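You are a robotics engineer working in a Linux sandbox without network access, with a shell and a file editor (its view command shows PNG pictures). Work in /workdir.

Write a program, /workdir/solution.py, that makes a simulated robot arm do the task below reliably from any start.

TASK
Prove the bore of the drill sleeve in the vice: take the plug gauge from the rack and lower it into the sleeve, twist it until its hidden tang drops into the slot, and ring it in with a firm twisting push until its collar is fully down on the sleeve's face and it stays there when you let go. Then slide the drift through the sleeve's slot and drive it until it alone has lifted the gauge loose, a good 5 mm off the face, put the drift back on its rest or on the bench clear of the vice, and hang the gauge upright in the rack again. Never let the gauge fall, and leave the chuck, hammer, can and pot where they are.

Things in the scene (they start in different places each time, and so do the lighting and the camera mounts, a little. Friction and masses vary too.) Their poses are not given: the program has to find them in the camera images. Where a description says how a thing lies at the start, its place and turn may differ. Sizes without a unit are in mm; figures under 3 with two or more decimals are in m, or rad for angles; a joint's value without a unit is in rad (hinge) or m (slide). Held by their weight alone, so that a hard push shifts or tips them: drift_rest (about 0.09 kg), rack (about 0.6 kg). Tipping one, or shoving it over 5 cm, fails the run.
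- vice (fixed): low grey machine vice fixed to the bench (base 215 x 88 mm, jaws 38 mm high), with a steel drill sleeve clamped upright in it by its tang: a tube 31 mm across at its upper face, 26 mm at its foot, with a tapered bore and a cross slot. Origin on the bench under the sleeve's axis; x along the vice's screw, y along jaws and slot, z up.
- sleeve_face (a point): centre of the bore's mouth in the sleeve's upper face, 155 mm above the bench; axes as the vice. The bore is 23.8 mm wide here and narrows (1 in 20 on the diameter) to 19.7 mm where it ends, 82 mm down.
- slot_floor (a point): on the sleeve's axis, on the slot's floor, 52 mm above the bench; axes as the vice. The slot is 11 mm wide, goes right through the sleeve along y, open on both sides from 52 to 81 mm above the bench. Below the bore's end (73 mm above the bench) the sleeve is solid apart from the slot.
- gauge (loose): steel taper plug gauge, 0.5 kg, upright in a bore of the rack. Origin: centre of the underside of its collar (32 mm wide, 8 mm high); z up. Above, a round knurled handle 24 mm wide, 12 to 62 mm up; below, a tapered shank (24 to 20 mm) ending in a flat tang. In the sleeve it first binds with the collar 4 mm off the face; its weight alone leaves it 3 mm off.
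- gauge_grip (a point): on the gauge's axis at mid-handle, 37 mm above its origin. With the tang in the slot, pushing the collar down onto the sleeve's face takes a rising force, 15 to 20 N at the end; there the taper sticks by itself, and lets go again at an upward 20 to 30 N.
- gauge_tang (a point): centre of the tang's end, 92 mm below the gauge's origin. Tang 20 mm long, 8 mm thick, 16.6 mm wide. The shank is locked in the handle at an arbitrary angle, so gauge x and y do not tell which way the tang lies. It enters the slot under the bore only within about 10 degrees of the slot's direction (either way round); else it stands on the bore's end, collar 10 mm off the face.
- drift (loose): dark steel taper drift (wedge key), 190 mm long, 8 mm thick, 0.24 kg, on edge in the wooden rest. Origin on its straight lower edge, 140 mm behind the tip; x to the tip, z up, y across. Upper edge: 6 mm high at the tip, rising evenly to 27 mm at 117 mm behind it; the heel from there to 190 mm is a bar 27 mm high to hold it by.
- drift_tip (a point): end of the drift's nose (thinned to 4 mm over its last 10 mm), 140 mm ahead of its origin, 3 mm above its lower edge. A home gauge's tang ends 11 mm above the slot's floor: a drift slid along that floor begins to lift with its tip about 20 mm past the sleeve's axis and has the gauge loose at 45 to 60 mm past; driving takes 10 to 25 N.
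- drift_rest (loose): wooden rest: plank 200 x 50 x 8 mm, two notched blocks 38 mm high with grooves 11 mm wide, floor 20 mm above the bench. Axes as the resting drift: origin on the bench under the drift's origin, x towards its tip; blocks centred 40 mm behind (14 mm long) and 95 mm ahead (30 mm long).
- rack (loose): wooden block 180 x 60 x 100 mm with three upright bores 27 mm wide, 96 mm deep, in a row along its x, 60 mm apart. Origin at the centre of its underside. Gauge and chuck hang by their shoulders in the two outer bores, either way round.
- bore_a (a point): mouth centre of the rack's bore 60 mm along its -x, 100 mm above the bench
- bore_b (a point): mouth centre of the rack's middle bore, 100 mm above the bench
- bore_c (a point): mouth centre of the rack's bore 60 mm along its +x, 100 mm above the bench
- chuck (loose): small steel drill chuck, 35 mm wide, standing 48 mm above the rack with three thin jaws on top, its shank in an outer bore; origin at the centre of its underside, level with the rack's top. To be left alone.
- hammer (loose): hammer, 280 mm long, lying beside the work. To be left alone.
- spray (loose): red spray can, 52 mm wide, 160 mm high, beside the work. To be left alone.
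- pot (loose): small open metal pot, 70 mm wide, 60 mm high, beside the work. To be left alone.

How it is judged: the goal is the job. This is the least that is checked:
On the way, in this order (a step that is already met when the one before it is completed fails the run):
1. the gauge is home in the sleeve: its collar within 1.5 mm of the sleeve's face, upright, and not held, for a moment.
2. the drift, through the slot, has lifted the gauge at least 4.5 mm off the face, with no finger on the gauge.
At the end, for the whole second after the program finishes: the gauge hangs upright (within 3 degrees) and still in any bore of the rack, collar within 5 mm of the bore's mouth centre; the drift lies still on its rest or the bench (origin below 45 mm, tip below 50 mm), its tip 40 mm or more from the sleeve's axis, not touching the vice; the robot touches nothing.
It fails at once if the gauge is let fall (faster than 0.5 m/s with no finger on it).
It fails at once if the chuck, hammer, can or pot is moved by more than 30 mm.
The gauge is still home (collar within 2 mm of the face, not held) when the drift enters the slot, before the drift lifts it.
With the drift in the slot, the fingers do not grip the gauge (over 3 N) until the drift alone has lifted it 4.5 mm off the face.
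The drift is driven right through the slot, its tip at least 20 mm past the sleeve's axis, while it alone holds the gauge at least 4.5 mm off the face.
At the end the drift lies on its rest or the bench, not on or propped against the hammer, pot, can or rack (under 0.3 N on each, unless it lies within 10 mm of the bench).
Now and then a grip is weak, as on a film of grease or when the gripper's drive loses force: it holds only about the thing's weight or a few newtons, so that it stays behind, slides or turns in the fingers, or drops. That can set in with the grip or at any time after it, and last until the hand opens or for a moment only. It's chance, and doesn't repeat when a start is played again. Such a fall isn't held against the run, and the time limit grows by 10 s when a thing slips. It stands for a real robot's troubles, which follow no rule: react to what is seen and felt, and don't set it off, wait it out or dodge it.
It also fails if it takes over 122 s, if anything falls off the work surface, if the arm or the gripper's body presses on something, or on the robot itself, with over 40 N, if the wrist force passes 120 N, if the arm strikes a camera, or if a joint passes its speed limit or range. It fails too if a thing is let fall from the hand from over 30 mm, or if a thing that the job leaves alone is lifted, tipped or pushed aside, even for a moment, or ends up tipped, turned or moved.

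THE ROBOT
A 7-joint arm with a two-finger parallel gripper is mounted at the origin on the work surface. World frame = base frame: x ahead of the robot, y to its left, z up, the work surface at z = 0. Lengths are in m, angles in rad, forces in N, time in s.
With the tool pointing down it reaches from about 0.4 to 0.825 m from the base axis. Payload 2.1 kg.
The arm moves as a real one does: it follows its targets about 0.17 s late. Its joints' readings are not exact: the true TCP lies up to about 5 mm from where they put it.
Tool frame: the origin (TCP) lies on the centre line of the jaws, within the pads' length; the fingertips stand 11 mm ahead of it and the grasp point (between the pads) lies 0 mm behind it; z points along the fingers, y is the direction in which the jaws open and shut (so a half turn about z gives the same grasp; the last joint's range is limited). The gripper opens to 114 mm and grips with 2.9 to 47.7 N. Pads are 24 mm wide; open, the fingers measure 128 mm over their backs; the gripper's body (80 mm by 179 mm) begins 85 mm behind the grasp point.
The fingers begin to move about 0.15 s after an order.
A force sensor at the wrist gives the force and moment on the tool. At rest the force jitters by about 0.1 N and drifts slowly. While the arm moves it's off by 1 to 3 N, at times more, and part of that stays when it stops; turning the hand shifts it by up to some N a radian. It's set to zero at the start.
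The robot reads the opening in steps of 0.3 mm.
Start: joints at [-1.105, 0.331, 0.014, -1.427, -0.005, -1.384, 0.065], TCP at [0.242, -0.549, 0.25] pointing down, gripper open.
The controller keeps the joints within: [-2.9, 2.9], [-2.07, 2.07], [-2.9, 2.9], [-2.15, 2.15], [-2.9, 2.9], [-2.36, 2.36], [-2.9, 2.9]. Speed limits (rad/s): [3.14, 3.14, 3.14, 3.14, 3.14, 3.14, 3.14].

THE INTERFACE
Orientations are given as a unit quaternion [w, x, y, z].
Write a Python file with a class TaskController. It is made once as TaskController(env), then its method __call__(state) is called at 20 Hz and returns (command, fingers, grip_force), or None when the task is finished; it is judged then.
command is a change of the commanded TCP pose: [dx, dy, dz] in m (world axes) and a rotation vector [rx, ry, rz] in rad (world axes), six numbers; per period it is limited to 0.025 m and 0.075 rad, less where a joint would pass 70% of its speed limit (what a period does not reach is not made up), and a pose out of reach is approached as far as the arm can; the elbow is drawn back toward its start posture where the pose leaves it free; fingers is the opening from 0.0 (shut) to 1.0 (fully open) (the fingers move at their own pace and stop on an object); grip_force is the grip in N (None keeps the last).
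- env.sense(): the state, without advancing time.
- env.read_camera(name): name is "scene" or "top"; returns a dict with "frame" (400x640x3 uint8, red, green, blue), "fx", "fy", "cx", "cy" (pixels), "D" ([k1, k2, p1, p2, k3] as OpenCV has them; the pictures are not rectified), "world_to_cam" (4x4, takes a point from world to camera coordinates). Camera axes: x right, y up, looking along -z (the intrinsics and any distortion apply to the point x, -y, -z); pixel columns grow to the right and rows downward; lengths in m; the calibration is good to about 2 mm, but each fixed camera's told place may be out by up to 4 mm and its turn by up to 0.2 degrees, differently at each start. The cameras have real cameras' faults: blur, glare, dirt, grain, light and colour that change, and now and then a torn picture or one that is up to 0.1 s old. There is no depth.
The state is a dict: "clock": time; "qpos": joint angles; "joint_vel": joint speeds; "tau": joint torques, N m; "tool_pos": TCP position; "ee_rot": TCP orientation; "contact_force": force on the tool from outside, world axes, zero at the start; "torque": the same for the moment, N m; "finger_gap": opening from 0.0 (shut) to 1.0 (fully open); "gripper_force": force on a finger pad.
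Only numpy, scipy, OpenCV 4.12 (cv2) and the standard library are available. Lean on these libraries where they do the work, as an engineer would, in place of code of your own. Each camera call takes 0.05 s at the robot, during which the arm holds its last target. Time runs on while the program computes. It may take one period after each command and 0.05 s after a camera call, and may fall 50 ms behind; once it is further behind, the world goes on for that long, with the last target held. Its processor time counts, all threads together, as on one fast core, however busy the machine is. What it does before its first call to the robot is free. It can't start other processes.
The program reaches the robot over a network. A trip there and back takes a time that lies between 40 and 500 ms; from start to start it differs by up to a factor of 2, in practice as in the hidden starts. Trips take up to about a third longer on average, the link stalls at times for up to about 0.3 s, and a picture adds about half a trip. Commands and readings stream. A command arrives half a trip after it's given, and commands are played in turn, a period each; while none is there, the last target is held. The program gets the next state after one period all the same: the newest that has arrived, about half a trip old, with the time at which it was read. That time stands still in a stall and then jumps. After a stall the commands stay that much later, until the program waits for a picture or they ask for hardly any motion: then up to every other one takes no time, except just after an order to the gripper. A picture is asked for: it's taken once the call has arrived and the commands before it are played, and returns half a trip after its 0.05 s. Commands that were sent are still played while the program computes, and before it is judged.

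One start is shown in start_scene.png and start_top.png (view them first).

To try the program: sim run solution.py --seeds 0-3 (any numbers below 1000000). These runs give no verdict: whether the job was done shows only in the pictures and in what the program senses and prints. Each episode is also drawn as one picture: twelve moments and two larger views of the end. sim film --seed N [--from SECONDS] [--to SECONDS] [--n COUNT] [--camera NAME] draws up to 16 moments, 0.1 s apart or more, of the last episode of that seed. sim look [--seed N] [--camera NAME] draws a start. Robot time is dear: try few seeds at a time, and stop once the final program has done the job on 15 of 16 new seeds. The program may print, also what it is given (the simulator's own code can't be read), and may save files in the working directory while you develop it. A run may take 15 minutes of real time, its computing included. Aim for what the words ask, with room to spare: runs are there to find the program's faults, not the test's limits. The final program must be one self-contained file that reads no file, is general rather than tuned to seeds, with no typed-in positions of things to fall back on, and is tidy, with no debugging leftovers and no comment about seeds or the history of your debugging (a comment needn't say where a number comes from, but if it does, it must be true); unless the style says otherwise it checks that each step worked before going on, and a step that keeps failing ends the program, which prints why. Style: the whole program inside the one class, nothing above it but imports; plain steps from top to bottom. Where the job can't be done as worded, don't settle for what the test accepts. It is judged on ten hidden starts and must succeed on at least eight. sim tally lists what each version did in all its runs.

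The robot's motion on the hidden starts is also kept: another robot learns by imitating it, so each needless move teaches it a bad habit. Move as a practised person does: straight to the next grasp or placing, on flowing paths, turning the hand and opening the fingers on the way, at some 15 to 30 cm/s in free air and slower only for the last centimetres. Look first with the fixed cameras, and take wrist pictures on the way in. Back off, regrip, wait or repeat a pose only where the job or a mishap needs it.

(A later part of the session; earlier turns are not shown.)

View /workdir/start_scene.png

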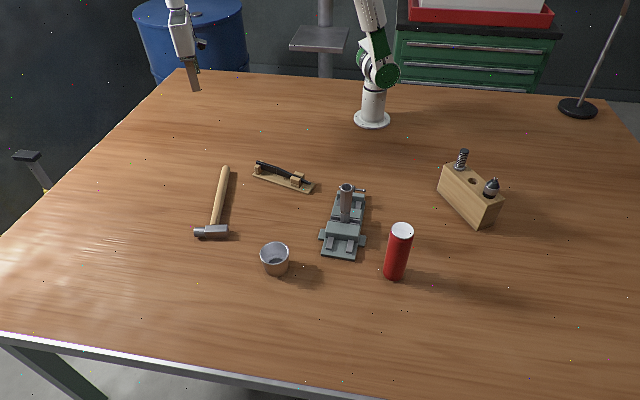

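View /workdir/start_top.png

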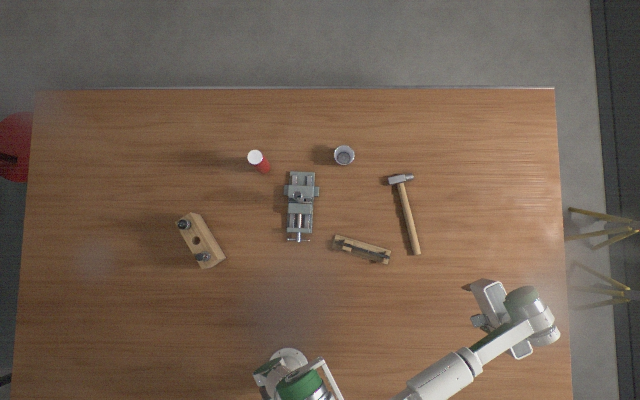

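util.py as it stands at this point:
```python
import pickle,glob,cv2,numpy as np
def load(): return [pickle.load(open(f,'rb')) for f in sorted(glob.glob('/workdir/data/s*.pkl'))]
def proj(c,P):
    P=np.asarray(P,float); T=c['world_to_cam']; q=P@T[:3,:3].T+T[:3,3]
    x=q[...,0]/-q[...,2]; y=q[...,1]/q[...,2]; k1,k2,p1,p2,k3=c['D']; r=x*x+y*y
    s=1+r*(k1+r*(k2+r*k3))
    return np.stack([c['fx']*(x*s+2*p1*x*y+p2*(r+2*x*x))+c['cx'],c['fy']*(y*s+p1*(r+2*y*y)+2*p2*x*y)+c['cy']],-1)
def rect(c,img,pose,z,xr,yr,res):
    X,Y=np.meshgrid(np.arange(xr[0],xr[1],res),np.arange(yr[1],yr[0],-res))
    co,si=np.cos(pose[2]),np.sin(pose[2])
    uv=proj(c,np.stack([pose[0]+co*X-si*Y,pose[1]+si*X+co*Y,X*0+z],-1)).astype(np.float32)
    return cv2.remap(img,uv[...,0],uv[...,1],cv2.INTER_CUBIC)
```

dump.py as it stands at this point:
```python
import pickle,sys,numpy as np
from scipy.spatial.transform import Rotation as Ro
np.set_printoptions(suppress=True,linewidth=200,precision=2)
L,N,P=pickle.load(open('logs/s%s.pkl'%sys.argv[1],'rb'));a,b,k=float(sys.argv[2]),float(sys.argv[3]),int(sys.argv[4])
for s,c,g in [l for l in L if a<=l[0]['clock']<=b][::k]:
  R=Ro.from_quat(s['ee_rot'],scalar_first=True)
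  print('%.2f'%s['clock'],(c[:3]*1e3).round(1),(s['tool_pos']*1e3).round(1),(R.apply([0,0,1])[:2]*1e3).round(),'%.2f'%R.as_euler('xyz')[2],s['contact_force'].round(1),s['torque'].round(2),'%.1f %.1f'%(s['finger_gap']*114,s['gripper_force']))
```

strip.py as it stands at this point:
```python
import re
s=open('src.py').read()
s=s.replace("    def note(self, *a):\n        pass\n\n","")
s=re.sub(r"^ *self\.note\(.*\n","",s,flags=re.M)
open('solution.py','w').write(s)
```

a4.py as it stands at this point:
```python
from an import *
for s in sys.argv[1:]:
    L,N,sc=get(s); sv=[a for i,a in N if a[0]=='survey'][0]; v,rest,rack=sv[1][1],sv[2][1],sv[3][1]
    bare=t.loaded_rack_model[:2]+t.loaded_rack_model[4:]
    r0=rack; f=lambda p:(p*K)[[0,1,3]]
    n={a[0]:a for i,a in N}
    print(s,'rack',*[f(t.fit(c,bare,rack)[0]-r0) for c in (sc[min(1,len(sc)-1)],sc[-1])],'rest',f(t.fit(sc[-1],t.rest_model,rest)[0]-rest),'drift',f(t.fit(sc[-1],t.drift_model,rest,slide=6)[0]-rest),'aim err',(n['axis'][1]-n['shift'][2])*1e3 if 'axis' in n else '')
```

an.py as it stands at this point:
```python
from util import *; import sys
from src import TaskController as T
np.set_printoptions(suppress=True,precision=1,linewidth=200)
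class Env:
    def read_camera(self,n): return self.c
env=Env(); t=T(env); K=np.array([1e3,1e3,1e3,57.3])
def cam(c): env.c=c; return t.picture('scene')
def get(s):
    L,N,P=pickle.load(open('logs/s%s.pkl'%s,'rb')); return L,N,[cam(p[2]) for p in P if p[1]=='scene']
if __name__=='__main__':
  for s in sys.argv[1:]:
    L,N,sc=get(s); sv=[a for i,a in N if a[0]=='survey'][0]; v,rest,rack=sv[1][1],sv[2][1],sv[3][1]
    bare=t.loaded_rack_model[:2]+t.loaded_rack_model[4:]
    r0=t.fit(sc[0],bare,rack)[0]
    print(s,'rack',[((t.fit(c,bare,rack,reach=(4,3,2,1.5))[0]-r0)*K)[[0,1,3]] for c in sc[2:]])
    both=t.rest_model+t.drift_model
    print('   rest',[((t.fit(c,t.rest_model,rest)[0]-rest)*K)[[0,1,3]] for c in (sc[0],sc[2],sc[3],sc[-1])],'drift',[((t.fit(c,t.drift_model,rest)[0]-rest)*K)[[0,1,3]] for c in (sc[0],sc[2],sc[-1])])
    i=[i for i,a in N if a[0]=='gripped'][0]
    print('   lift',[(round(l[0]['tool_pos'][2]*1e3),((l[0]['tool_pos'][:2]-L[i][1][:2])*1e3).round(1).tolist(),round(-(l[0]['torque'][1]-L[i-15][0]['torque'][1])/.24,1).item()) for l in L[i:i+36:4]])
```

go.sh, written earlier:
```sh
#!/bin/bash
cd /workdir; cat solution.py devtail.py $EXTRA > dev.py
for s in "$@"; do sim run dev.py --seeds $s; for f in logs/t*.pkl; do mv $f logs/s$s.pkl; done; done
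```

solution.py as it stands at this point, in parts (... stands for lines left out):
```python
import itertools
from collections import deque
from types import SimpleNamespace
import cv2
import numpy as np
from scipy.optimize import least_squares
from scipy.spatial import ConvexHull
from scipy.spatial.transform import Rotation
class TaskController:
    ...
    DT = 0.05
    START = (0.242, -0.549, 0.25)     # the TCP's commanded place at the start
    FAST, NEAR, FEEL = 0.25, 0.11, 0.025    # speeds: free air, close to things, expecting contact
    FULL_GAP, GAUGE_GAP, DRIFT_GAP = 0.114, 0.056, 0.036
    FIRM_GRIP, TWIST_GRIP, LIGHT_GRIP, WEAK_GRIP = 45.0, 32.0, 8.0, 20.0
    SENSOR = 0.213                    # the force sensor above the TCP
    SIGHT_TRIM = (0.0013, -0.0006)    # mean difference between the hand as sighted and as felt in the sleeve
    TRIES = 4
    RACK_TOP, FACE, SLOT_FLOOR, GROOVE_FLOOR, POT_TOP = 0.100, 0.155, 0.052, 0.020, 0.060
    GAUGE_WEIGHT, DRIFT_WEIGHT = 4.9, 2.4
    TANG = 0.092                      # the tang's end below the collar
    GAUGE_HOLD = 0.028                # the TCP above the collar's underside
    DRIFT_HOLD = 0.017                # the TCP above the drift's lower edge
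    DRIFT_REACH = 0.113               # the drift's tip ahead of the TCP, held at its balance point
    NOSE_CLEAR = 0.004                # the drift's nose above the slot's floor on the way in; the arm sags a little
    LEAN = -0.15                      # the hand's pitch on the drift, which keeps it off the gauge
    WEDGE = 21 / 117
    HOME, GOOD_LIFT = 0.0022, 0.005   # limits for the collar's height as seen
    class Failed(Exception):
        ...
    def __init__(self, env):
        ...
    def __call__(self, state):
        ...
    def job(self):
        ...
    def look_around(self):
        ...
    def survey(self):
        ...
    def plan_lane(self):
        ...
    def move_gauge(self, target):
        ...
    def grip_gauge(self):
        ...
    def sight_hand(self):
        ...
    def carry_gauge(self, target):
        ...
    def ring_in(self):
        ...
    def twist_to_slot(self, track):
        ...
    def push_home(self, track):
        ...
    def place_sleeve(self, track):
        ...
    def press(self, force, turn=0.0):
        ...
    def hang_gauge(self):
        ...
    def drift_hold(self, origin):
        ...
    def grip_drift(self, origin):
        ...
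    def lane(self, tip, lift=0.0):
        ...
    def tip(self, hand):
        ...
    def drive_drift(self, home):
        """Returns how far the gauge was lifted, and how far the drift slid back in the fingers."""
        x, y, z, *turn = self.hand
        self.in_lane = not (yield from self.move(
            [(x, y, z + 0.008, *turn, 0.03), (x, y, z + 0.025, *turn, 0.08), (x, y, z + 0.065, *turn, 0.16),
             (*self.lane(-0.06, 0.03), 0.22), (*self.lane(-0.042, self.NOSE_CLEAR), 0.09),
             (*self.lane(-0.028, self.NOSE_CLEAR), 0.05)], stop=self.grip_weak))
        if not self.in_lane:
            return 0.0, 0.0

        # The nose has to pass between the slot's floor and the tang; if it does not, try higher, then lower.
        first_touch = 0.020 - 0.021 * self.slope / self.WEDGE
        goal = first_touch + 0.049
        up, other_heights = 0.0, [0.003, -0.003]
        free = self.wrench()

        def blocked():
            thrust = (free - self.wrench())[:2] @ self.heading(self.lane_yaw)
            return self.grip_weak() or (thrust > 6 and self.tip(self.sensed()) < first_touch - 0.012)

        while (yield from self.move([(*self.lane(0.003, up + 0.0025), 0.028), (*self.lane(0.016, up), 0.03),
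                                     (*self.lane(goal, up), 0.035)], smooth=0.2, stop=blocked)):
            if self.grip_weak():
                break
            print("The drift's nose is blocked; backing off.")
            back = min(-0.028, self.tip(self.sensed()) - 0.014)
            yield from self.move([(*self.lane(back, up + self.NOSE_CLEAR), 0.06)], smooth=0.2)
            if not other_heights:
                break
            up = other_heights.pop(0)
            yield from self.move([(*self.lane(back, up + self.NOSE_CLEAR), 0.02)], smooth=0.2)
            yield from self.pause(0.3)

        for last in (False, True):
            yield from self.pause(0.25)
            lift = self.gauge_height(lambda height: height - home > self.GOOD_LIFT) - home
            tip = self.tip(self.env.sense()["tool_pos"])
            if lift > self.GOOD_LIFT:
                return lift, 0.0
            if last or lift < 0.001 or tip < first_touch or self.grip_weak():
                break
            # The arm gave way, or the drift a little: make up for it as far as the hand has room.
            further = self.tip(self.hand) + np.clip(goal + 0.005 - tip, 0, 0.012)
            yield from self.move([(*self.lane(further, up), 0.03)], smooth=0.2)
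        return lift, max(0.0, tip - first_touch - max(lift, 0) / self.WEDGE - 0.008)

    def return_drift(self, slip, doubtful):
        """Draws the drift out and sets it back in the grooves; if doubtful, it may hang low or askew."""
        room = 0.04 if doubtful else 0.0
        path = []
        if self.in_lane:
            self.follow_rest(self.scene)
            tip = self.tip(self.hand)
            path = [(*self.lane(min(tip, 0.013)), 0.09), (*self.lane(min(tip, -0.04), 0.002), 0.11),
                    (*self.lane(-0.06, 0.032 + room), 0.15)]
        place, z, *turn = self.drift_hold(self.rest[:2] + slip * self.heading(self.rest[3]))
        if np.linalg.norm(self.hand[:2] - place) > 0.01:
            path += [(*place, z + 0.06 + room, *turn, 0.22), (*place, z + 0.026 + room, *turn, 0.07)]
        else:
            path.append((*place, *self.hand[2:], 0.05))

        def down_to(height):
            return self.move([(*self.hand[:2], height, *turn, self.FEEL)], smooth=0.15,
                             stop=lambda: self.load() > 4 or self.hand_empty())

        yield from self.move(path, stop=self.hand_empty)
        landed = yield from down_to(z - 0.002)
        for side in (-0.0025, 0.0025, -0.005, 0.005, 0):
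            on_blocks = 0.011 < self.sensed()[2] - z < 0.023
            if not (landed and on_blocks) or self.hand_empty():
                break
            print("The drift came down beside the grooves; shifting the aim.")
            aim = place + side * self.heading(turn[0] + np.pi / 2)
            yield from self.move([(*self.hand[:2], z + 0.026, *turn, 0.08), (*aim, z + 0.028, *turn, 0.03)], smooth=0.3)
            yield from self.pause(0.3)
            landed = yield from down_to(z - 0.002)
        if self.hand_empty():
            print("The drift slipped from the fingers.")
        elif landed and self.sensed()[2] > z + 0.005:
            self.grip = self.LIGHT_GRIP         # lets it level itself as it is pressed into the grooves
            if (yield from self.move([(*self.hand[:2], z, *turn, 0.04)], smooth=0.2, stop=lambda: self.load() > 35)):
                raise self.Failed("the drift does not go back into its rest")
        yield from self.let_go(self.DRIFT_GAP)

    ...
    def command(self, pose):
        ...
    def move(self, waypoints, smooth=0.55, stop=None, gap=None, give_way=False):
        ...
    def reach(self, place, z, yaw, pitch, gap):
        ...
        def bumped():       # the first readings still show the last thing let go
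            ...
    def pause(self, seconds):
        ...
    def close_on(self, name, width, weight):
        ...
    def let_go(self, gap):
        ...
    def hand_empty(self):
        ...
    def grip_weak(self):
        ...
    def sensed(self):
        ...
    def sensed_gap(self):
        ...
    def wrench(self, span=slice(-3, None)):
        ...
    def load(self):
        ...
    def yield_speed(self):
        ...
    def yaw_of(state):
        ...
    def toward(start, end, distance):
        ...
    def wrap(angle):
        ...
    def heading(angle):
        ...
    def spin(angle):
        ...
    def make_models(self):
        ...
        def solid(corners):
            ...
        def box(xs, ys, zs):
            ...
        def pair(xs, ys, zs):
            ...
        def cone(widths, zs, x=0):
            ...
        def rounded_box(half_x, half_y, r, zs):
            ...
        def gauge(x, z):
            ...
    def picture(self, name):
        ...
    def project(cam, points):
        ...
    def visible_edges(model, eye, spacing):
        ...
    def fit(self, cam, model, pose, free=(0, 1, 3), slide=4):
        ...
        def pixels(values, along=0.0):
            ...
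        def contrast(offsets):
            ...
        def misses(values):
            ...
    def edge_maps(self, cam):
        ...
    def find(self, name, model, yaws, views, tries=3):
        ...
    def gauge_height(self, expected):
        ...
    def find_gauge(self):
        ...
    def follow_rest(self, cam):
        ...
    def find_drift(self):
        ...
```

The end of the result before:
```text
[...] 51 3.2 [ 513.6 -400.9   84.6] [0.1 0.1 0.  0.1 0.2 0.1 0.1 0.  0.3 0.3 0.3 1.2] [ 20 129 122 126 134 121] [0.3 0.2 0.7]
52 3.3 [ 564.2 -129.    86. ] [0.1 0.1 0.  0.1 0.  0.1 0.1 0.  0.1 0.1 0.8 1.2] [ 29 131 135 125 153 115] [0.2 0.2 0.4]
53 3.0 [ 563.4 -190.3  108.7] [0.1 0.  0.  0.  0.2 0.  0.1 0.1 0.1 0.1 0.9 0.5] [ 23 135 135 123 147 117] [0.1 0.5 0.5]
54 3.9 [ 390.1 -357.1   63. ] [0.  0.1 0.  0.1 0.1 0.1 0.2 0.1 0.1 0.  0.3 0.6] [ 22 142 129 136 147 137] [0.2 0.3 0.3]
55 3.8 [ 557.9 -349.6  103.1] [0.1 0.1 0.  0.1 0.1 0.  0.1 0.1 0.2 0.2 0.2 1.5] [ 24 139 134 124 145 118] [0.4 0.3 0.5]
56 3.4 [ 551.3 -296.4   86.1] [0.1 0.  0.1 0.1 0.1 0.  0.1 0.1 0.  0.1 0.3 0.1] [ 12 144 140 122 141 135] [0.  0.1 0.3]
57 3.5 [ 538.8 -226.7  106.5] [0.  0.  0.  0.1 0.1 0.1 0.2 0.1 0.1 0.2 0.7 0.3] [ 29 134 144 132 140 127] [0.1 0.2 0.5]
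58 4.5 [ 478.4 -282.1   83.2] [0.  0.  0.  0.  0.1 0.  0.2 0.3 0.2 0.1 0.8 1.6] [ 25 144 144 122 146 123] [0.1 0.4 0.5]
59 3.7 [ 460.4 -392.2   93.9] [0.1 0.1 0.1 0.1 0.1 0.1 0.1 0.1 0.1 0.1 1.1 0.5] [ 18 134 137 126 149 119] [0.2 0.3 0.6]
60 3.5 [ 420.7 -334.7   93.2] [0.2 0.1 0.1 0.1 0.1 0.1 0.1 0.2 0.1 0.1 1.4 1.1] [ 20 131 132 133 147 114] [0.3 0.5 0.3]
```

```bash
cd /workdir && cat > t10.py <<'E'
from util import *
from multiprocessing import Pool
from src import TaskController as T
np.set_printoptions(suppress=True,precision=0,linewidth=220)
D=load()
def run(s):
    d=D[s]
    class Env:
        def read_camera(self,n): return d[n][0]
    t=T(Env()); f=t.fit; m=[]
    def fit(c,mod,*a,**k):
        r=f(c,mod,*a,**k)
        if mod is t.loaded_rack_model: m.append(r[1])
        return r
    t.fit=fit; t.survey(); R=t.spin(t.lane_yaw)[:2,:2]; L=lambda p:(p[:2]-t.vice[:2])@R*1e3
    c=d['scene'][0]; u,v=proj(c,[*t.bore.in_scene,.13]).astype(int)
    im=cv2.resize(c['frame'][v-22:v+22,u-22:u+22,::-1],None,fx=2.5,fy=2.5)
    return im,(s,round(abs(m[0]+m[1]-m[2]-m[3]),2),round(t.slope,2),'pot',L(t.pot),'can',L(t.can),'rack',L(t.rack),'rest',L(t.rest),round(np.hypot(*t.bore.xy),2))
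ims=[]
with Pool(4) as p:
    for im,r in p.imap(run,range(len(D))): print(*r); ims.append(im)
ims+=[ims[0]*0]*5
cv2.imwrite('/tmp/a.png',np.vstack([np.hstack(ims[i:i+11]) for i in range(0,66,11)]))
E
OMP_NUM_THREADS=1 OPENBLAS_NUM_THREADS=1 python3 t10.py; ./go.sh 200
```

View /tmp/a.png

```text
0 0.14 0.0 pot [-165. -353.] can [ 114. -254.] rack [147. -87.] rest [-295. -292.] 0.57
1 0.19 0.13 pot [-174.    4.] can [ 150. -121.] rack [270.  36.] rest [-172.  226.] 0.64
2 0.15 0.0 pot [-117. -142.] can [114. -46.] rack [230.  79.] rest [-351.   52.] 0.68
3 0.17 0.0 pot [-237. -195.] can [  95. -168.] rack [ 252. -118.] rest [-349.  -42.] 0.59
4 0.21 0.0 pot [-194. -328.] can [ 104. -169.] rack [114.   7.] rest [-202. -236.] 0.58
5 0.14 0.12 pot [-181.  -45.] can [122. -37.] rack [205. 215.] rest [-299.  137.] 0.47
6 0.11 0.0 pot [-141. -221.] can [ 155. -159.] rack [179.  33.] rest [-221. -148.] 0.45
7 0.17 0.0 pot [-238. -166.] can [  87. -141.] rack [249.  66.] rest [-284.   58.] 0.58
8 0.15 0.0 pot [-241. -179.] can [ -82. -197.] rack [  87. -183.] rest [-239.  -33.] 0.7
9 0.15 0.13 pot [-171.  -40.] can [107. -95.] rack [234.  24.] rest [-245.   78.] 0.65
10 0.16 0.0 pot [-137. -155.] can [169. -56.] rack [263. 205.] rest [-338.   97.] 0.47
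11 0.14 0.0 pot [-194. -108.] can [125. -25.] rack [278. 212.] rest [-403.   99.] 0.57
12 0.11 0.0 pot [-240. -213.] can [ 100. -161.] rack [202. 171.] rest [-311.  -83.] 0.47
13 0.18 0.0 pot [-286. -162.] can [  81. -107.] rack [132.  58.] rest [-251.   53.] 0.66
14 0.15 0.0 pot [-265.  -64.] can [  54. -208.] rack [311. -31.] rest [-388.  118.] 0.64
15 0.1 0.0 pot [-246. -153.] can [118. -18.] rack [ 98. 181.] rest [-329.  -82.] 0.47
16 0.12 0.0 pot [-178. -209.] can [  96. -173.] rack [306. -42.] rest [-214.  -78.] 0.69
17 0.14 0.1 pot [-204.  -50.] can [114. -35.] rack [239. 255.] rest [-235.  149.] 0.42
18 0.14 0.0 pot [ -44. -254.] can [ 264. -233.] rack [399.   3.] rest [-245. -115.] 0.59
19 0.14 0.0 pot [-167. -274.] can [ 116. -251.] rack [238. -22.] rest [-269. -203.] 0.54
20 0.14 0.15 pot [-156.    2.] can [106. -75.] rack [172.  59.] rest [-355.  219.] 0.67
21 0.18 0.0 pot [-104. -127.] can [250. -12.] rack [375. 159.] rest [-296.  128.] 0.69
22 0.1 0.0 pot [-175.  -96.] can [ 113. -174.] rack [308. -45.] rest [-220.  -22.] 0.71
23 0.16 0.0 pot [-235. -108.] can [103.  21.] rack [178. 102.] rest [-232.   18.] 0.61
24 0.11 0.0 pot [-292. -141.] can [  45. -163.] rack [201.  33.] rest [-474.  -40.] 0.64
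25 0.13 0.0 pot [ -33. -253.] can [ 238. -227.] rack [384. -66.] rest [-226.   12.] 0.65
26 0.15 0.0 pot [-255. -154.] can [  77. -227.] rack [277. -22.] rest [-239.   30.] 0.52
27 0.12 0.14 pot [-163.  -22.] can [119. -36.] rack [305. 189.] rest [-397.  165.] 0.57
28 0.08 0.0 pot [-188. -286.] can [ 155. -240.] rack [180. -80.] rest [-323. -152.] 0.69
29 0.17 0.0 pot [-252. -151.] can [  67. -165.] rack [328.  83.] rest [-430.   82.] 0.69
30 0.15 0.08 pot [-255.  -34.] can [125.  -6.] rack [285. 138.] rest [-328.  158.] 0.66
31 0.16 0.15 pot [-152.  -32.] can [203. -78.] rack [158. 102.] rest [-145.  193.] 0.5
32 0.15 0.0 pot [-129.  -61.] can [124. -64.] rack [379. 236.] rest [-282.   51.] 0.54
33 0.15 0.0 pot [-238. -277.] can [  94. -247.] rack [270.  76.] rest [-286. -150.] 0.62
34 0.15 0.0 pot [-296. -238.] can [  24. -257.] rack [178. -87.] rest [-357. -129.] 0.51
35 0.19 0.0 pot [-329. -125.] can [ -27. -268.] rack [ 201. -119.] rest [-420.   27.] 0.52
36 0.16 0.0 pot [-331. -139.] can [  69. -152.] rack [174.  86.] rest [-381.   40.] 0.6
37 0.12 0.0 pot [-153. -121.] can [ 168. -243.] rack [185.  26.] rest [-212.  142.] 0.52
38 0.16 0.0 pot [-271. -127.] can [  14. -214.] rack [173. -24.] rest [-406.   86.] 0.49
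39 0.12 0.17 pot [-112.  -33.] can [242.   8.] rack [196. 154.] rest [-239.   53.] 0.6
40 0.15 0.0 pot [-211. -272.] can [ 169. -220.] rack [140.   6.] rest [-378.  -87.] 0.48
41 0.16 0.0 pot [-292.    9.] can [ 146. -162.] rack [271.  57.] rest [-380.  110.] 0.69
42 0.16 0.0 pot [-199.  -81.] can [ 158. -210.] rack [401. -20.] rest [-237.  201.] 0.67
43 0.17 0.08 pot [-238.    0.] can [111. -45.] rack [256. 178.] rest [-211.  172.] 0.45
44 0.15 0.0 pot [-299.  -14.] can [   1. -172.] rack [267. -25.] rest [-209.  220.] 0.66
45 0.17 0.12 pot [-181.  -10.] can [ 103. -115.] rack [216. -16.] rest [-271.  182.] 0.68
46 0.14 0.0 pot [-166.  -66.] can [ 144. -117.] rack [256.  82.] rest [-223.  109.] 0.46
47 0.15 0.0 pot [ -58. -191.] can [180. -72.] rack [322. 217.] rest [-339.   21.] 0.47
48 0.16 0.0 pot [-245. -234.] can [ 145. -292.] rack [135. -84.] rest [-264.   17.] 0.46
49 0.13 0.07 pot [-266.  -16.] can [ 175. -165.] rack [330.  63.] rest [-268.   70.] 0.59
50 0.16 0.08 pot [-247.  -43.] can [  46. -163.] rack [311. -73.] rest [-239.  180.] 0.68
51 0.12 0.0 pot [-220. -252.] can [  57. -209.] rack [309.  59.] rest [-447. -141.] 0.66
52 0.16 0.0 pot [-264. -166.] can [107. -65.] rack [107. 146.] rest [-226.  -42.] 0.51
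53 0.13 0.0 pot [-318.  -34.] can [ -33. -178.] rack [297.  24.] rest [-254.   73.] 0.51
54 0.17 0.0 pot [-166. -145.] can [ 157. -158.] rack [332.  46.] rest [-298.  164.] 0.5
55 0.12 0.0 pot [-328.  -97.] can [ -99. -171.] rack [ 72. 246.] rest [-473.    6.] 0.54
56 0.15 0.0 pot [-255. -105.] can [  83. -198.] rack [292.  14.] rest [-292.   52.] 0.63
57 0.11 0.0 pot [-297. -236.] can [   3. -222.] rack [132.  15.] rest [-315.  -81.] 0.49
58 0.09 0.0 pot [-117. -107.] can [170. -58.] rack [381. 202.] rest [-241.  102.] 0.56
59 0.13 0.0 pot [-248. -189.] can [  96. -205.] rack [256. -24.] rest [-437.   -7.] 0.56
60 0.15 0.17 pot [-130.  -24.] can [224. -67.] rack [353.  53.] rest [-224.  260.] 0.66
seed 200: ran (48.52 s, 1.94 s of it while the program computed)
  peaks (forces smoothed over 0.04 s; joint_speed as a share of its limit): {'wrist_N': 33.85, 'joint_speed': 0.42}
  printed:
    7.6 sight 0.5577 [-0.0024 -0.002   0.    ] [-0.0015 -0.0019 -0.0018]
    7.6 shift [ 0.0028 -0.0006] [0.5677 0.0841]
    8.7 gripped [ 0.8513 -0.1972  4.6633 -0.0312  0.0141  0.0023] [ 0.0004 -0.0003 -0.0005]
    12.5 hover [ 0.3895 -0.4249  0.2121 -0.0757 -0.0641  0.0018] [0.5683 0.0842 0.2954] [ 0.5677  0.0838  0.287  -1.6117  0.    ]
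    16.0 stand [0.5677 0.0827 0.1924] [ 0.2551 -0.9249  6.3958 -0.2217 -0.0333 -0.0008]
    19.8 caught [0.5682 0.0879 0.1849] 3.2725
    20.9 home [0.5683 0.0887 0.1824] [-9.3319  0.6223 37.2073  0.1801  1.9456  0.0062]
    20.9 axis [0.5679 0.0849] [0.003  0.0002]
    24.1 height 0.0 0.7865
    30.4 height 0.0054 0.7389
    30.4 lift 0.0054 0.0621 0.069
    30.4 rest 0.7761 [-0.0011 -0.0001  0.     -0.0029]
    34.6 driftdown False 0.0039 [-0.0283 -0.0698 -0.2801 -0.0782  0.0083  0.0017]
    38.2 gripped [ 0.0132 -0.2678  4.9558  0.0072 -0.0794 -0.0089] [-0.0002 -0.0002 -0.0007]
    41.9 hover [-0.1333 -0.1352 -0.655   0.0313  0.0122  0.0048] [0.346  0.391  0.2378] [0.3458 0.3916 0.232  1.5299 0.    ]
    45.5 hung [0.3457 0.3918 0.1299] [-0.5435  0.3997  4.217   0.1339  0.0535  0.0036]
    46.8 where [0.7776 0.3015]
    Done: the gauge was rung home, lifted 5.4 mm by the drift and hung up again.
seed 200 drawn, picture: /workdir/pics/film_92_200.png
1 run
```

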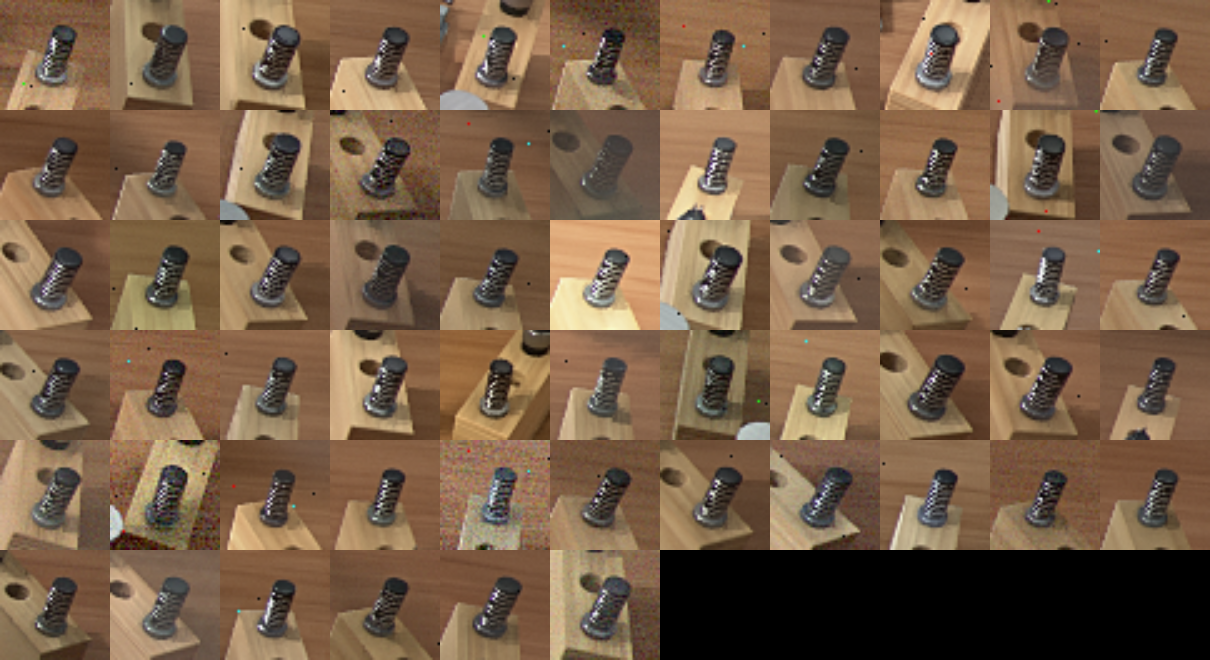

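```bash
cd /workdir && python3 dump.py 200 26.5 31.5 2; python3 - <<'E'
import pickle,glob
for f in sorted(glob.glob('logs/s*.pkl')):
    L,N,P=pickle.load(open(f,'rb')); print(f,[[round(float(x)*1e3,1) for x in a[1:]] for i,a in N if a[0]=='lift'])
E
```

```text
26.51 [535.8 -56.   73. ] [533.4 -85.   95.9] [ 30. 147.] 1.40 [ 0.1  0.5 -2.3] [-0.07  0.03  0.01] 7.9 45.0
26.61 [536.3 -53.6  73. ] [534.2 -76.8  91.2] [ 36. 146.] 1.36 [ 0.5  1.1 -2.9] [-0.08  0.04  0.01] 7.9 45.0
26.71 [536.6 -52.7  73. ] [535.2 -72.1  86.1] [ 40. 145.] 1.35 [ 0.7  0.2 -3. ] [-0.12 -0.    0.  ] 7.9 45.0
26.81 [536.6 -52.6  73. ] [534.8 -68.1  80.1] [ 38. 144.] 1.34 [-0.1 -0.3 -2.7] [-0.12  0.04 -0.  ] 7.9 45.0
26.91 [536.8 -51.7  73. ] [535.  -63.6  76.1] [ 37. 145.] 1.34 [ 0.  -0.1 -3. ] [-0.13  0.04  0.01] 7.9 45.0
27.01 [537.4 -49.1  72.8] [535.6 -58.9  74.1] [ 35. 146.] 1.34 [ 0.4  0.3 -2.7] [-0.11  0.05  0.01] 7.9 45.0
27.11 [538.  -46.4  72.7] [536.2 -54.8  73.3] [ 34. 146.] 1.35 [ 0.  -0.2 -2.1] [-0.13  0.02 -0.  ] 7.9 45.0
27.21 [538.6 -43.7  72.6] [536.6 -52.9  73. ] [ 34. 146.] 1.35 [ 0.3  0.5 -2.7] [-0.1   0.04  0.01] 7.9 45.0
27.31 [539.2 -41.   72.4] [536.5 -52.6  72.7] [ 33. 146.] 1.35 [ 0.5  0.2 -2.7] [-0.11  0.04  0.02] 7.9 45.0
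27.41 [539.9 -38.2  72.3] [536.6 -52.   72.6] [ 33. 146.] 1.35 [ 0.1 -0.  -2.8] [-0.11  0.04  0.01] 7.9 45.0
27.51 [540.5 -35.5  72.2] [536.9 -51.1  72.5] [ 34. 146.] 1.34 [ 0.2 -0.2 -2.5] [-0.12  0.03  0.  ] 7.9 45.0
27.61 [541.1 -32.8  72. ] [537.4 -49.7  72.3] [ 34. 145.] 1.34 [ 0.3 -0.5 -3. ] [-0.16  0.06  0.01] 7.9 45.0
27.71 [541.7 -30.1  71.9] [538.1 -45.9  72.2] [ 34. 146.] 1.34 [ 0.2 -0.2 -2.6] [-0.14  0.02 -0.  ] 7.9 45.0
27.81 [542.3 -27.3  71.7] [538.8 -42.4  72.1] [ 33. 146.] 1.35 [ 0.2  0.3 -2.6] [-0.11  0.03  0.  ] 7.9 45.0
27.91 [543.  -24.6  71.6] [539.5 -39.3  71.9] [ 33. 146.] 1.35 [ 0.3  0.2 -2.4] [-0.11  0.03 -0.01] 7.9 45.0
28.01 [543.6 -21.8  71.4] [540.1 -36.6  71.8] [ 33. 146.] 1.35 [ 0.3  0.5 -2.5] [-0.12  0.04  0.02] 7.9 45.0
28.11 [544.2 -19.   70.8] [540.6 -33.9  71.6] [ 33. 146.] 1.35 [ 0.1  0.3 -2.5] [-0.13  0.03  0.01] 7.9 45.0
28.21 [544.9 -16.1  70.3] [541.2 -31.2  71.4] [ 33. 146.] 1.35 [-0.4  0.2 -2.3] [-0.11  0.02  0.  ] 7.9 45.0
28.31 [545.6 -13.2  69.7] [541.7 -28.5  71.2] [ 33. 146.] 1.35 [-0.3  0.2 -2.5] [-0.12  0.04  0.  ] 7.9 45.0
28.41 [546.2 -10.3  69.2] [542.2 -25.9  71. ] [ 33. 146.] 1.35 [-0.2  0.1 -2.3] [-0.12  0.03  0.  ] 7.9 45.0
28.51 [547.   -7.1  69. ] [542.8 -23.1  70.7] [ 33. 146.] 1.35 [ 0.1  0.2 -2.2] [-0.11  0.01 -0.01] 7.9 45.0
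28.61 [547.7  -3.7  69. ] [543.3 -20.3  70.3] [ 33. 146.] 1.35 [ 0.4 -0.1 -2.4] [-0.13  0.03 -0.  ] 7.9 45.0
28.71 [548.5  -0.3  69. ] [544.  -17.4  69.7] [ 32. 146.] 1.35 [ 0.2  0.4 -2.2] [-0.12  0.02  0.01] 7.9 45.0
28.81 [549.3   3.2  69. ] [544.6 -14.5  69.2] [ 32. 146.] 1.35 [-0.1 -0.1 -1.9] [-0.03  0.03 -0.  ] 7.9 45.0
28.91 [550.1   6.6  69. ] [545.3 -12.2  69. ] [ 33. 146.] 1.35 [ 0.2 -0.3  0.2] [ 0.11 -0.01  0.01] 7.9 45.0
29.01 [550.8  10.   69. ] [545.9  -9.7  68.8] [ 33. 146.] 1.35 [ 0.1 -1.   1.7] [ 0.16 -0.05  0.  ] 7.9 45.0
29.11 [551.6  13.4  69. ] [546.8  -6.   68.8] [ 33. 146.] 1.35 [-0.2 -1.   1.8] [ 0.17 -0.04  0.  ] 7.9 45.0
29.21 [552.4  16.8  69. ] [547.4  -4.   68.7] [ 32. 142.] 1.35 [-0.4 -1.5  2.1] [ 0.06 -0.03  0.  ] 7.9 45.0
29.31 [553.2  20.2  69. ] [547.   -3.7  68.8] [ 30. 140.] 1.34 [-0.4 -1.8  1.8] [ 0.13 -0.03 -0.01] 7.9 45.0
29.41 [554.   23.6  69. ] [547.2  -2.1  68.6] [ 29. 137.] 1.34 [-0.8 -5.7  2.5] [-0.68  0.16  0.02] 7.9 45.0
29.51 [554.7  27.   69. ] [547.6  -0.8  68.4] [ 28. 135.] 1.34 [-2.  -7.8  2.8] [-1.11  0.35  0.07] 7.9 45.0
29.61 [555.5  30.5  69. ] [548.3   1.9  68.4] [ 28. 136.] 1.34 [-1.9 -7.3  3.4] [-1.    0.3   0.06] 7.9 45.0
29.71 [556.3  33.9  69. ] [549.5   6.6  68.4] [ 29. 137.] 1.34 [-1.4 -5.6  2.2] [-0.82  0.2   0.03] 7.9 45.0
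29.81 [557.1  37.3  69. ] [550.5  11.2  68.3] [ 29. 138.] 1.34 [-1.3 -4.7  2.1] [-0.74  0.16  0.02] 7.9 45.0
29.91 [557.8  40.5  69. ] [551.4  15.1  68.4] [ 29. 138.] 1.34 [-1.3 -4.9  2.1] [-0.71  0.17  0.02] 7.9 45.0
30.01 [558.1  42.   69. ] [552.2  18.6  68.4] [ 29. 139.] 1.34 [-1.2 -4.8  2.2] [-0.7   0.19  0.02] 7.9 45.0
30.11 [558.2  42.   69. ] [553.   22.   68.4] [ 29. 138.] 1.34 [-1.1 -4.6  2.8] [-0.71  0.19  0.03] 7.9 45.0
30.21 [558.2  42.   69. ] [553.8  25.4  68.5] [ 29. 138.] 1.34 [-1.  -5.2  2.7] [-0.73  0.2   0.01] 7.9 45.0
30.31 [558.2  42.   69. ] [554.6  28.7  68.5] [ 29. 138.] 1.34 [-1.3 -5.   3.2] [-0.73  0.19  0.02] 7.9 45.0
30.73 [558.1  41.7  69. ] [556.2  35.4  68.5] [ 29. 138.] 1.34 [-1.  -5.1  2.9] [-0.76  0.17  0.01] 7.9 45.0
30.82 [557.7  40.   69. ] [556.2  35.5  68.5] [ 29. 138.] 1.34 [-1.  -5.   2.9] [-0.77  0.17  0.02] 7.9 45.0
30.93 [556.7  35.6  69. ] [556.2  35.5  68.6] [ 29. 138.] 1.34 [-1.  -5.1  2.9] [-0.78  0.19  0.03] 7.9 45.0
31.02 [555.1  28.6  69. ] [556.2  35.5  68.5] [ 29. 138.] 1.34 [-1.  -5.   2.8] [-0.76  0.19  0.02] 7.9 45.0
31.12 [553.1  20.1  69. ] [556.2  35.5  68.5] [ 29. 138.] 1.34 [-1.  -5.   2.9] [-0.76  0.17  0.02] 7.9 45.0
31.23 [551.1  11.3  69. ] [556.3  35.4  68.5] [ 30. 140.] 1.35 [-0.9 -3.3  1.7] [-0.56  0.15  0.01] 7.9 45.0
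31.32 [549.1   2.5  69. ] [556.6  35.3  68.3] [ 31. 146.] 1.35 [-0.  -0.4 -0.2] [-0.11  0.06  0.02] 7.9 45.0
31.43 [547.1  -6.6  69.1] [556.4  35.1  67.9] [ 33. 154.] 1.35 [ 0.2 -0.4  0.8] [-0.04 -0.01  0.01] 7.9 45.0
logs/s1.pkl [[7.8, 51.8, 52.1]]
logs/s100.pkl [[8.7, 66.8, 67.0]]
logs/s101.pkl [[8.4, 66.9, 67.0]]
logs/s102.pkl [[9.1, 69.4, 69.0]]
logs/s103.pkl [[3.6, 56.2, 67.0], [7.8, 67.8, 67.0], [6.2, 62.8, 67.0]]
logs/s104.pkl [[-0.0, -41.5, 69.0], [7.9, 70.0, 69.0]]
logs/s105.pkl [[8.1, 68.0, 67.0]]
logs/s11.pkl [[7.0, 68.0, 67.0]]
logs/s16.pkl [[8.5, 67.4, 67.0]]
logs/s17.pkl []
logs/s200.pkl [[5.4, 62.1, 69.0]]
logs/s4.pkl [[7.6, 67.7, 67.0]]
logs/s7.pkl []
logs/s8.pkl []
logs/s9.pkl [[7.7, 52.0, 53.7]]
logs/sA.pkl [[3.6, 56.7, 67.0]]
logs/sA2.pkl [[3.6, 56.2, 67.0], [7.8, 67.8, 67.0], [6.2, 62.8, 67.0]]
logs/sB.pkl [[-0.1, 18.9, 67.0]]
logs/sC.pkl [[9.1, 69.4, 69.0]]
```

```bash
cd /workdir && python3 - <<'E'
s=open('src.py').read()
a=s.index("        for last in (False, True):"); b=s.index("    def return_drift")
s=s[:a]+'''        lift = 0.0
        for last in (False, True):
            yield from self.pause(0.25)
            lift = max(lift, self.gauge_height(lambda height: height - home > self.GOOD_LIFT) - home)
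            tip = self.tip(self.env.sense()["tool_pos"])
            self.note('lift', lift, tip, goal)
            # If the arm gave way, or the drift a little, make up for it as far as the hand has room.
            short = goal - tip + (0 if lift > self.GOOD_LIFT else 0.005)
            if last or short < 0.004 or lift < 0.001 or tip < first_touch or self.grip_weak():
                break
            yield from self.move([(*self.lane(self.tip(self.hand) + min(short, 0.012), up), 0.03)], smooth=0.2)
        return lift, 0.0 if lift > self.GOOD_LIFT else max(0.0, tip - first_touch - lift / self.WEDGE - 0.008)

'''+s[b:]
open('src.py','w').write(s)
E
python3 strip.py; awk 'length>120{print FILENAME": "FNR}' solution.py; ./go.sh 202 39; python3 a4.py 202 39
```

```text
seed 202: ran (50.02 s, 1.49 s of it while the program computed)
  peaks (forces smoothed over 0.04 s; joint_speed as a share of its limit): {'wrist_N': 36.36, 'joint_speed': 0.39}
  printed:
    7.1 sight 0.5605 [0.0022 0.0016 0.    ] [-0.0015 -0.0007 -0.0016]
    7.1 shift [-0.001  -0.0001] [ 0.6481 -0.078 ]
    8.4 gripped [-0.0517 -0.0079  4.5654 -0.0076 -0.0539  0.0083] [-0.0003  0.0018 -0.0002]
    12.0 hover [ 0.5001 -0.3716  0.7124 -0.0544 -0.0686 -0.0001] [ 0.6496 -0.0749  0.2982] [ 0.6482 -0.0762  0.287  -1.6185  0.    ]
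    15.6 stand [ 0.6478 -0.0772  0.1924] [-0.4611 -0.828   6.6571 -0.1832  0.1629  0.0001]
    19.3 caught [ 0.6474 -0.08    0.1848] 3.0775
    20.5 home [ 0.6475 -0.0795  0.1821] [-8.7467 -0.3151 36.7396  0.4509  1.7796 -0.0267]
    20.5 axis [ 0.6478 -0.0789] [-0.0014 -0.0009]
    24.0 height -0.0009 0.6912
    30.7 height 0.0063 0.6656
    30.7 lift 0.0072 0.0459 0.0491
    30.7 rest 0.5559 [-0.0001 -0.0008  0.      0.002 ]
    35.7 driftdown False 0.0056 [ 0.0889  0.2503  0.3942 -0.075  -0.0133 -0.002 ]
    39.6 gripped [ 0.2788  0.2987  5.0728 -0.0133 -0.0554  0.0055] [-0.0001 -0.0001 -0.0006]
    43.2 hover [ 0.384   0.3722  0.5183  0.0315 -0.0034 -0.0014] [0.6094 0.2603 0.2419] [0.6093 0.2615 0.232  1.5231 0.    ]
    46.8 hung [0.6092 0.2613 0.1303] [-0.2298  0.0777  3.2121  0.0332  0.0298  0.0055]
    48.2 where [0.7324 0.4238]
    Done: the gauge was rung home, lifted 7.2 mm by the drift and hung up again.
seed 202 drawn, picture: /workdir/pics/film_93_202.png
1 run
seed 39: ran (46.08 s, 1.88 s of it while the program computed)
  peaks (forces smoothed over 0.04 s; joint_speed as a share of its limit): {'wrist_N': 36.67, 'joint_speed': 0.54}
  printed:
    7.1 sight 0.5636 [ 0.0014 -0.0011  0.    ] [-0.0019  0.0022 -0.0015]
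    7.1 shift [-0.0006 -0.0022] [ 0.6566 -0.0909]
    8.5 gripped [ 0.4062 -0.1454  5.1528  0.008  -0.0909 -0.0123] [ 0.0005 -0.001  -0.0003]
    11.6 hover [ 0.2461 -0.6346 -0.0121 -0.0767 -0.0226 -0.0095] [ 0.655  -0.0885  0.3006] [ 0.6565 -0.0919  0.287  -1.6834  0.    ]
    15.2 stand [ 0.657  -0.0915  0.193 ] [ 0.2922  0.1923  5.2885  0.0501 -0.0816 -0.0089]
    17.6 caught [ 0.6583 -0.0906  0.184 ] 1.82
    18.9 home [ 0.6596 -0.0905  0.1825] [-6.9201  3.6724 34.9152  0.6817  1.2826  0.1312]
    18.9 axis [ 0.6571 -0.0905] [-0.0001 -0.0017]
    22.3 height -0.003 0.6643
    28.2 height 0.0067 0.7188
    28.2 lift 0.0097 0.0477 0.0491
    28.2 rest 0.5337 [-0.0012  0.0005  0.     -0.0001]
    32.4 driftdown False 0.0084 [ 0.3427 -0.4413  0.5036 -0.071   0.0128  0.0065]
    36.0 gripped [ 0.1942 -0.1977  5.2503  0.0009 -0.0957 -0.0095] [ 0.0003 -0.0002 -0.0005]
    39.1 hover [ 0.2071 -0.0047  0.0841  0.0332  0.0029  0.    ] [0.5901 0.1154 0.2479] [0.5898 0.1173 0.232  1.4582 0.    ]
    42.8 hung [0.5898 0.1172 0.1301] [-0.1634 -0.4518  3.611   0.0605  0.016   0.0016]
    44.1 where [0.6589 0.3027]
    Done: the gauge was rung home, lifted 9.7 mm by the drift and hung up again.
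seed 39 drawn, picture: /workdir/pics/film_94_39.png
1 run
202 rack [-0.  -0.5 -0.4] [-0.3 -0.3 -0.4] rest [ 0.4 -0.3  0.2] drift [ 0.7 -0.5  1.2] aim err [-0.4 -0.8]
39 rack [-2.3 -0.8 -1.3] [-2.1  0.8  0.6] rest [-1.5  0.6 -0.1] drift [-1.6 -0.1  0.1] aim err [0.5 0.4]
```

```bash
cd /workdir && cat > a8.py <<'E'
from an import *
import glob
ims=[]
for s in ['39','202','200','104','102','9','1','100','101','105','11','16','4']:
    L,N,sc=get(s); sv=[a for i,a in N if a[0]=='survey'][0]; v=sv[1][1]
    ring=[t.vice_model[-1]]
    face=t.fit(sc[0],ring,v,free=(2,),slide=2)
    hs=[round(a[1]*1e3,1) for i,a in N if a[0]=='height']
    pot=t.fit(sc[0],t.pot_model,sv[4],free=(0,1),slide=7)[0]
    print(s,'face z',round(face[0][2]*1e3,1),round(face[1],2),hs,'pot moved',(t.fit(sc[-1],t.pot_model,pot,free=(0,1))[0]-pot)[:2]*1e3)
    if len(ims)<3:
        row=[]
        for c in sc[:3]:
            u,w=proj(c,[*v[:2],.18]).astype(int); im=cv2.resize(c['frame'][w-28:w+28,u-22:u+22,::-1],None,fx=7,fy=7,interpolation=cv2.INTER_CUBIC)
            for r,z in ((.01125,.2155),(.0119,.155)):
              for a in np.arange(0,6.28,.4):
                p=(proj(c,[v[0]+r*np.cos(a),v[1]+r*np.sin(a),z])-[u-22,w-28]+.5)*7; cv2.circle(im,tuple(p.astype(int)),1,(0,255,0),-1)
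            row.append(im)
        ims.append(np.hstack(row))
cv2.imwrite('/tmp/a.png',np.vstack(ims))
E
python3 a8.py; sim film --seed 39 --from 24 --to 31 --n 8
```

View /tmp/a.png

```text
39 face z 0.5 0.79 [np.float64(-3.0), np.float64(6.7)] pot moved [ 0.1 -0. ]
202 face z -0.8 0.76 [np.float64(-0.9), np.float64(6.3)] pot moved [-0.2  0.3]
200 face z 1.3 0.8 [np.float64(0.0), np.float64(5.4)] pot moved [0.1 0.1]
104 face z 0.6 0.86 [np.float64(-0.2), np.float64(-0.3), np.float64(-0.2), np.float64(-0.2), np.float64(-0.2), np.float64(7.7)] pot moved [-0.1 -0.1]
102 face z 0.6 0.81 [np.float64(-0.0), np.float64(-0.1), np.float64(9.0)] pot moved [-0.  0.]
9 face z 0.1 0.8 [np.float64(0.4), np.float64(0.0), np.float64(7.7)] pot moved [-0.1 -0. ]
1 face z -0.5 0.83 [np.float64(-0.1), np.float64(7.7)] pot moved [-0.1 -0. ]
100 face z 0.7 0.8 [np.float64(-0.5), np.float64(8.2)] pot moved [-0.  0.]
101 face z 0.9 0.82 [np.float64(-1.7), np.float64(6.7)] pot moved [-0.  -0.1]
105 face z 1.0 0.83 [np.float64(0.7), np.float64(8.8)] pot moved [ 0.1 -0. ]
11 face z -0.0 0.78 [np.float64(-0.6), np.float64(6.4)] pot moved [-0.1 -0.1]
16 face z -0.4 0.89 [np.float64(-1.7), np.float64(6.8)] pot moved [-0.1 -0.1]
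4 face z 0.8 0.79 [np.float64(-0.1), np.float64(7.6)] pot moved [0.1 0. ]
picture: /workdir/pics/part_2_39.png
```

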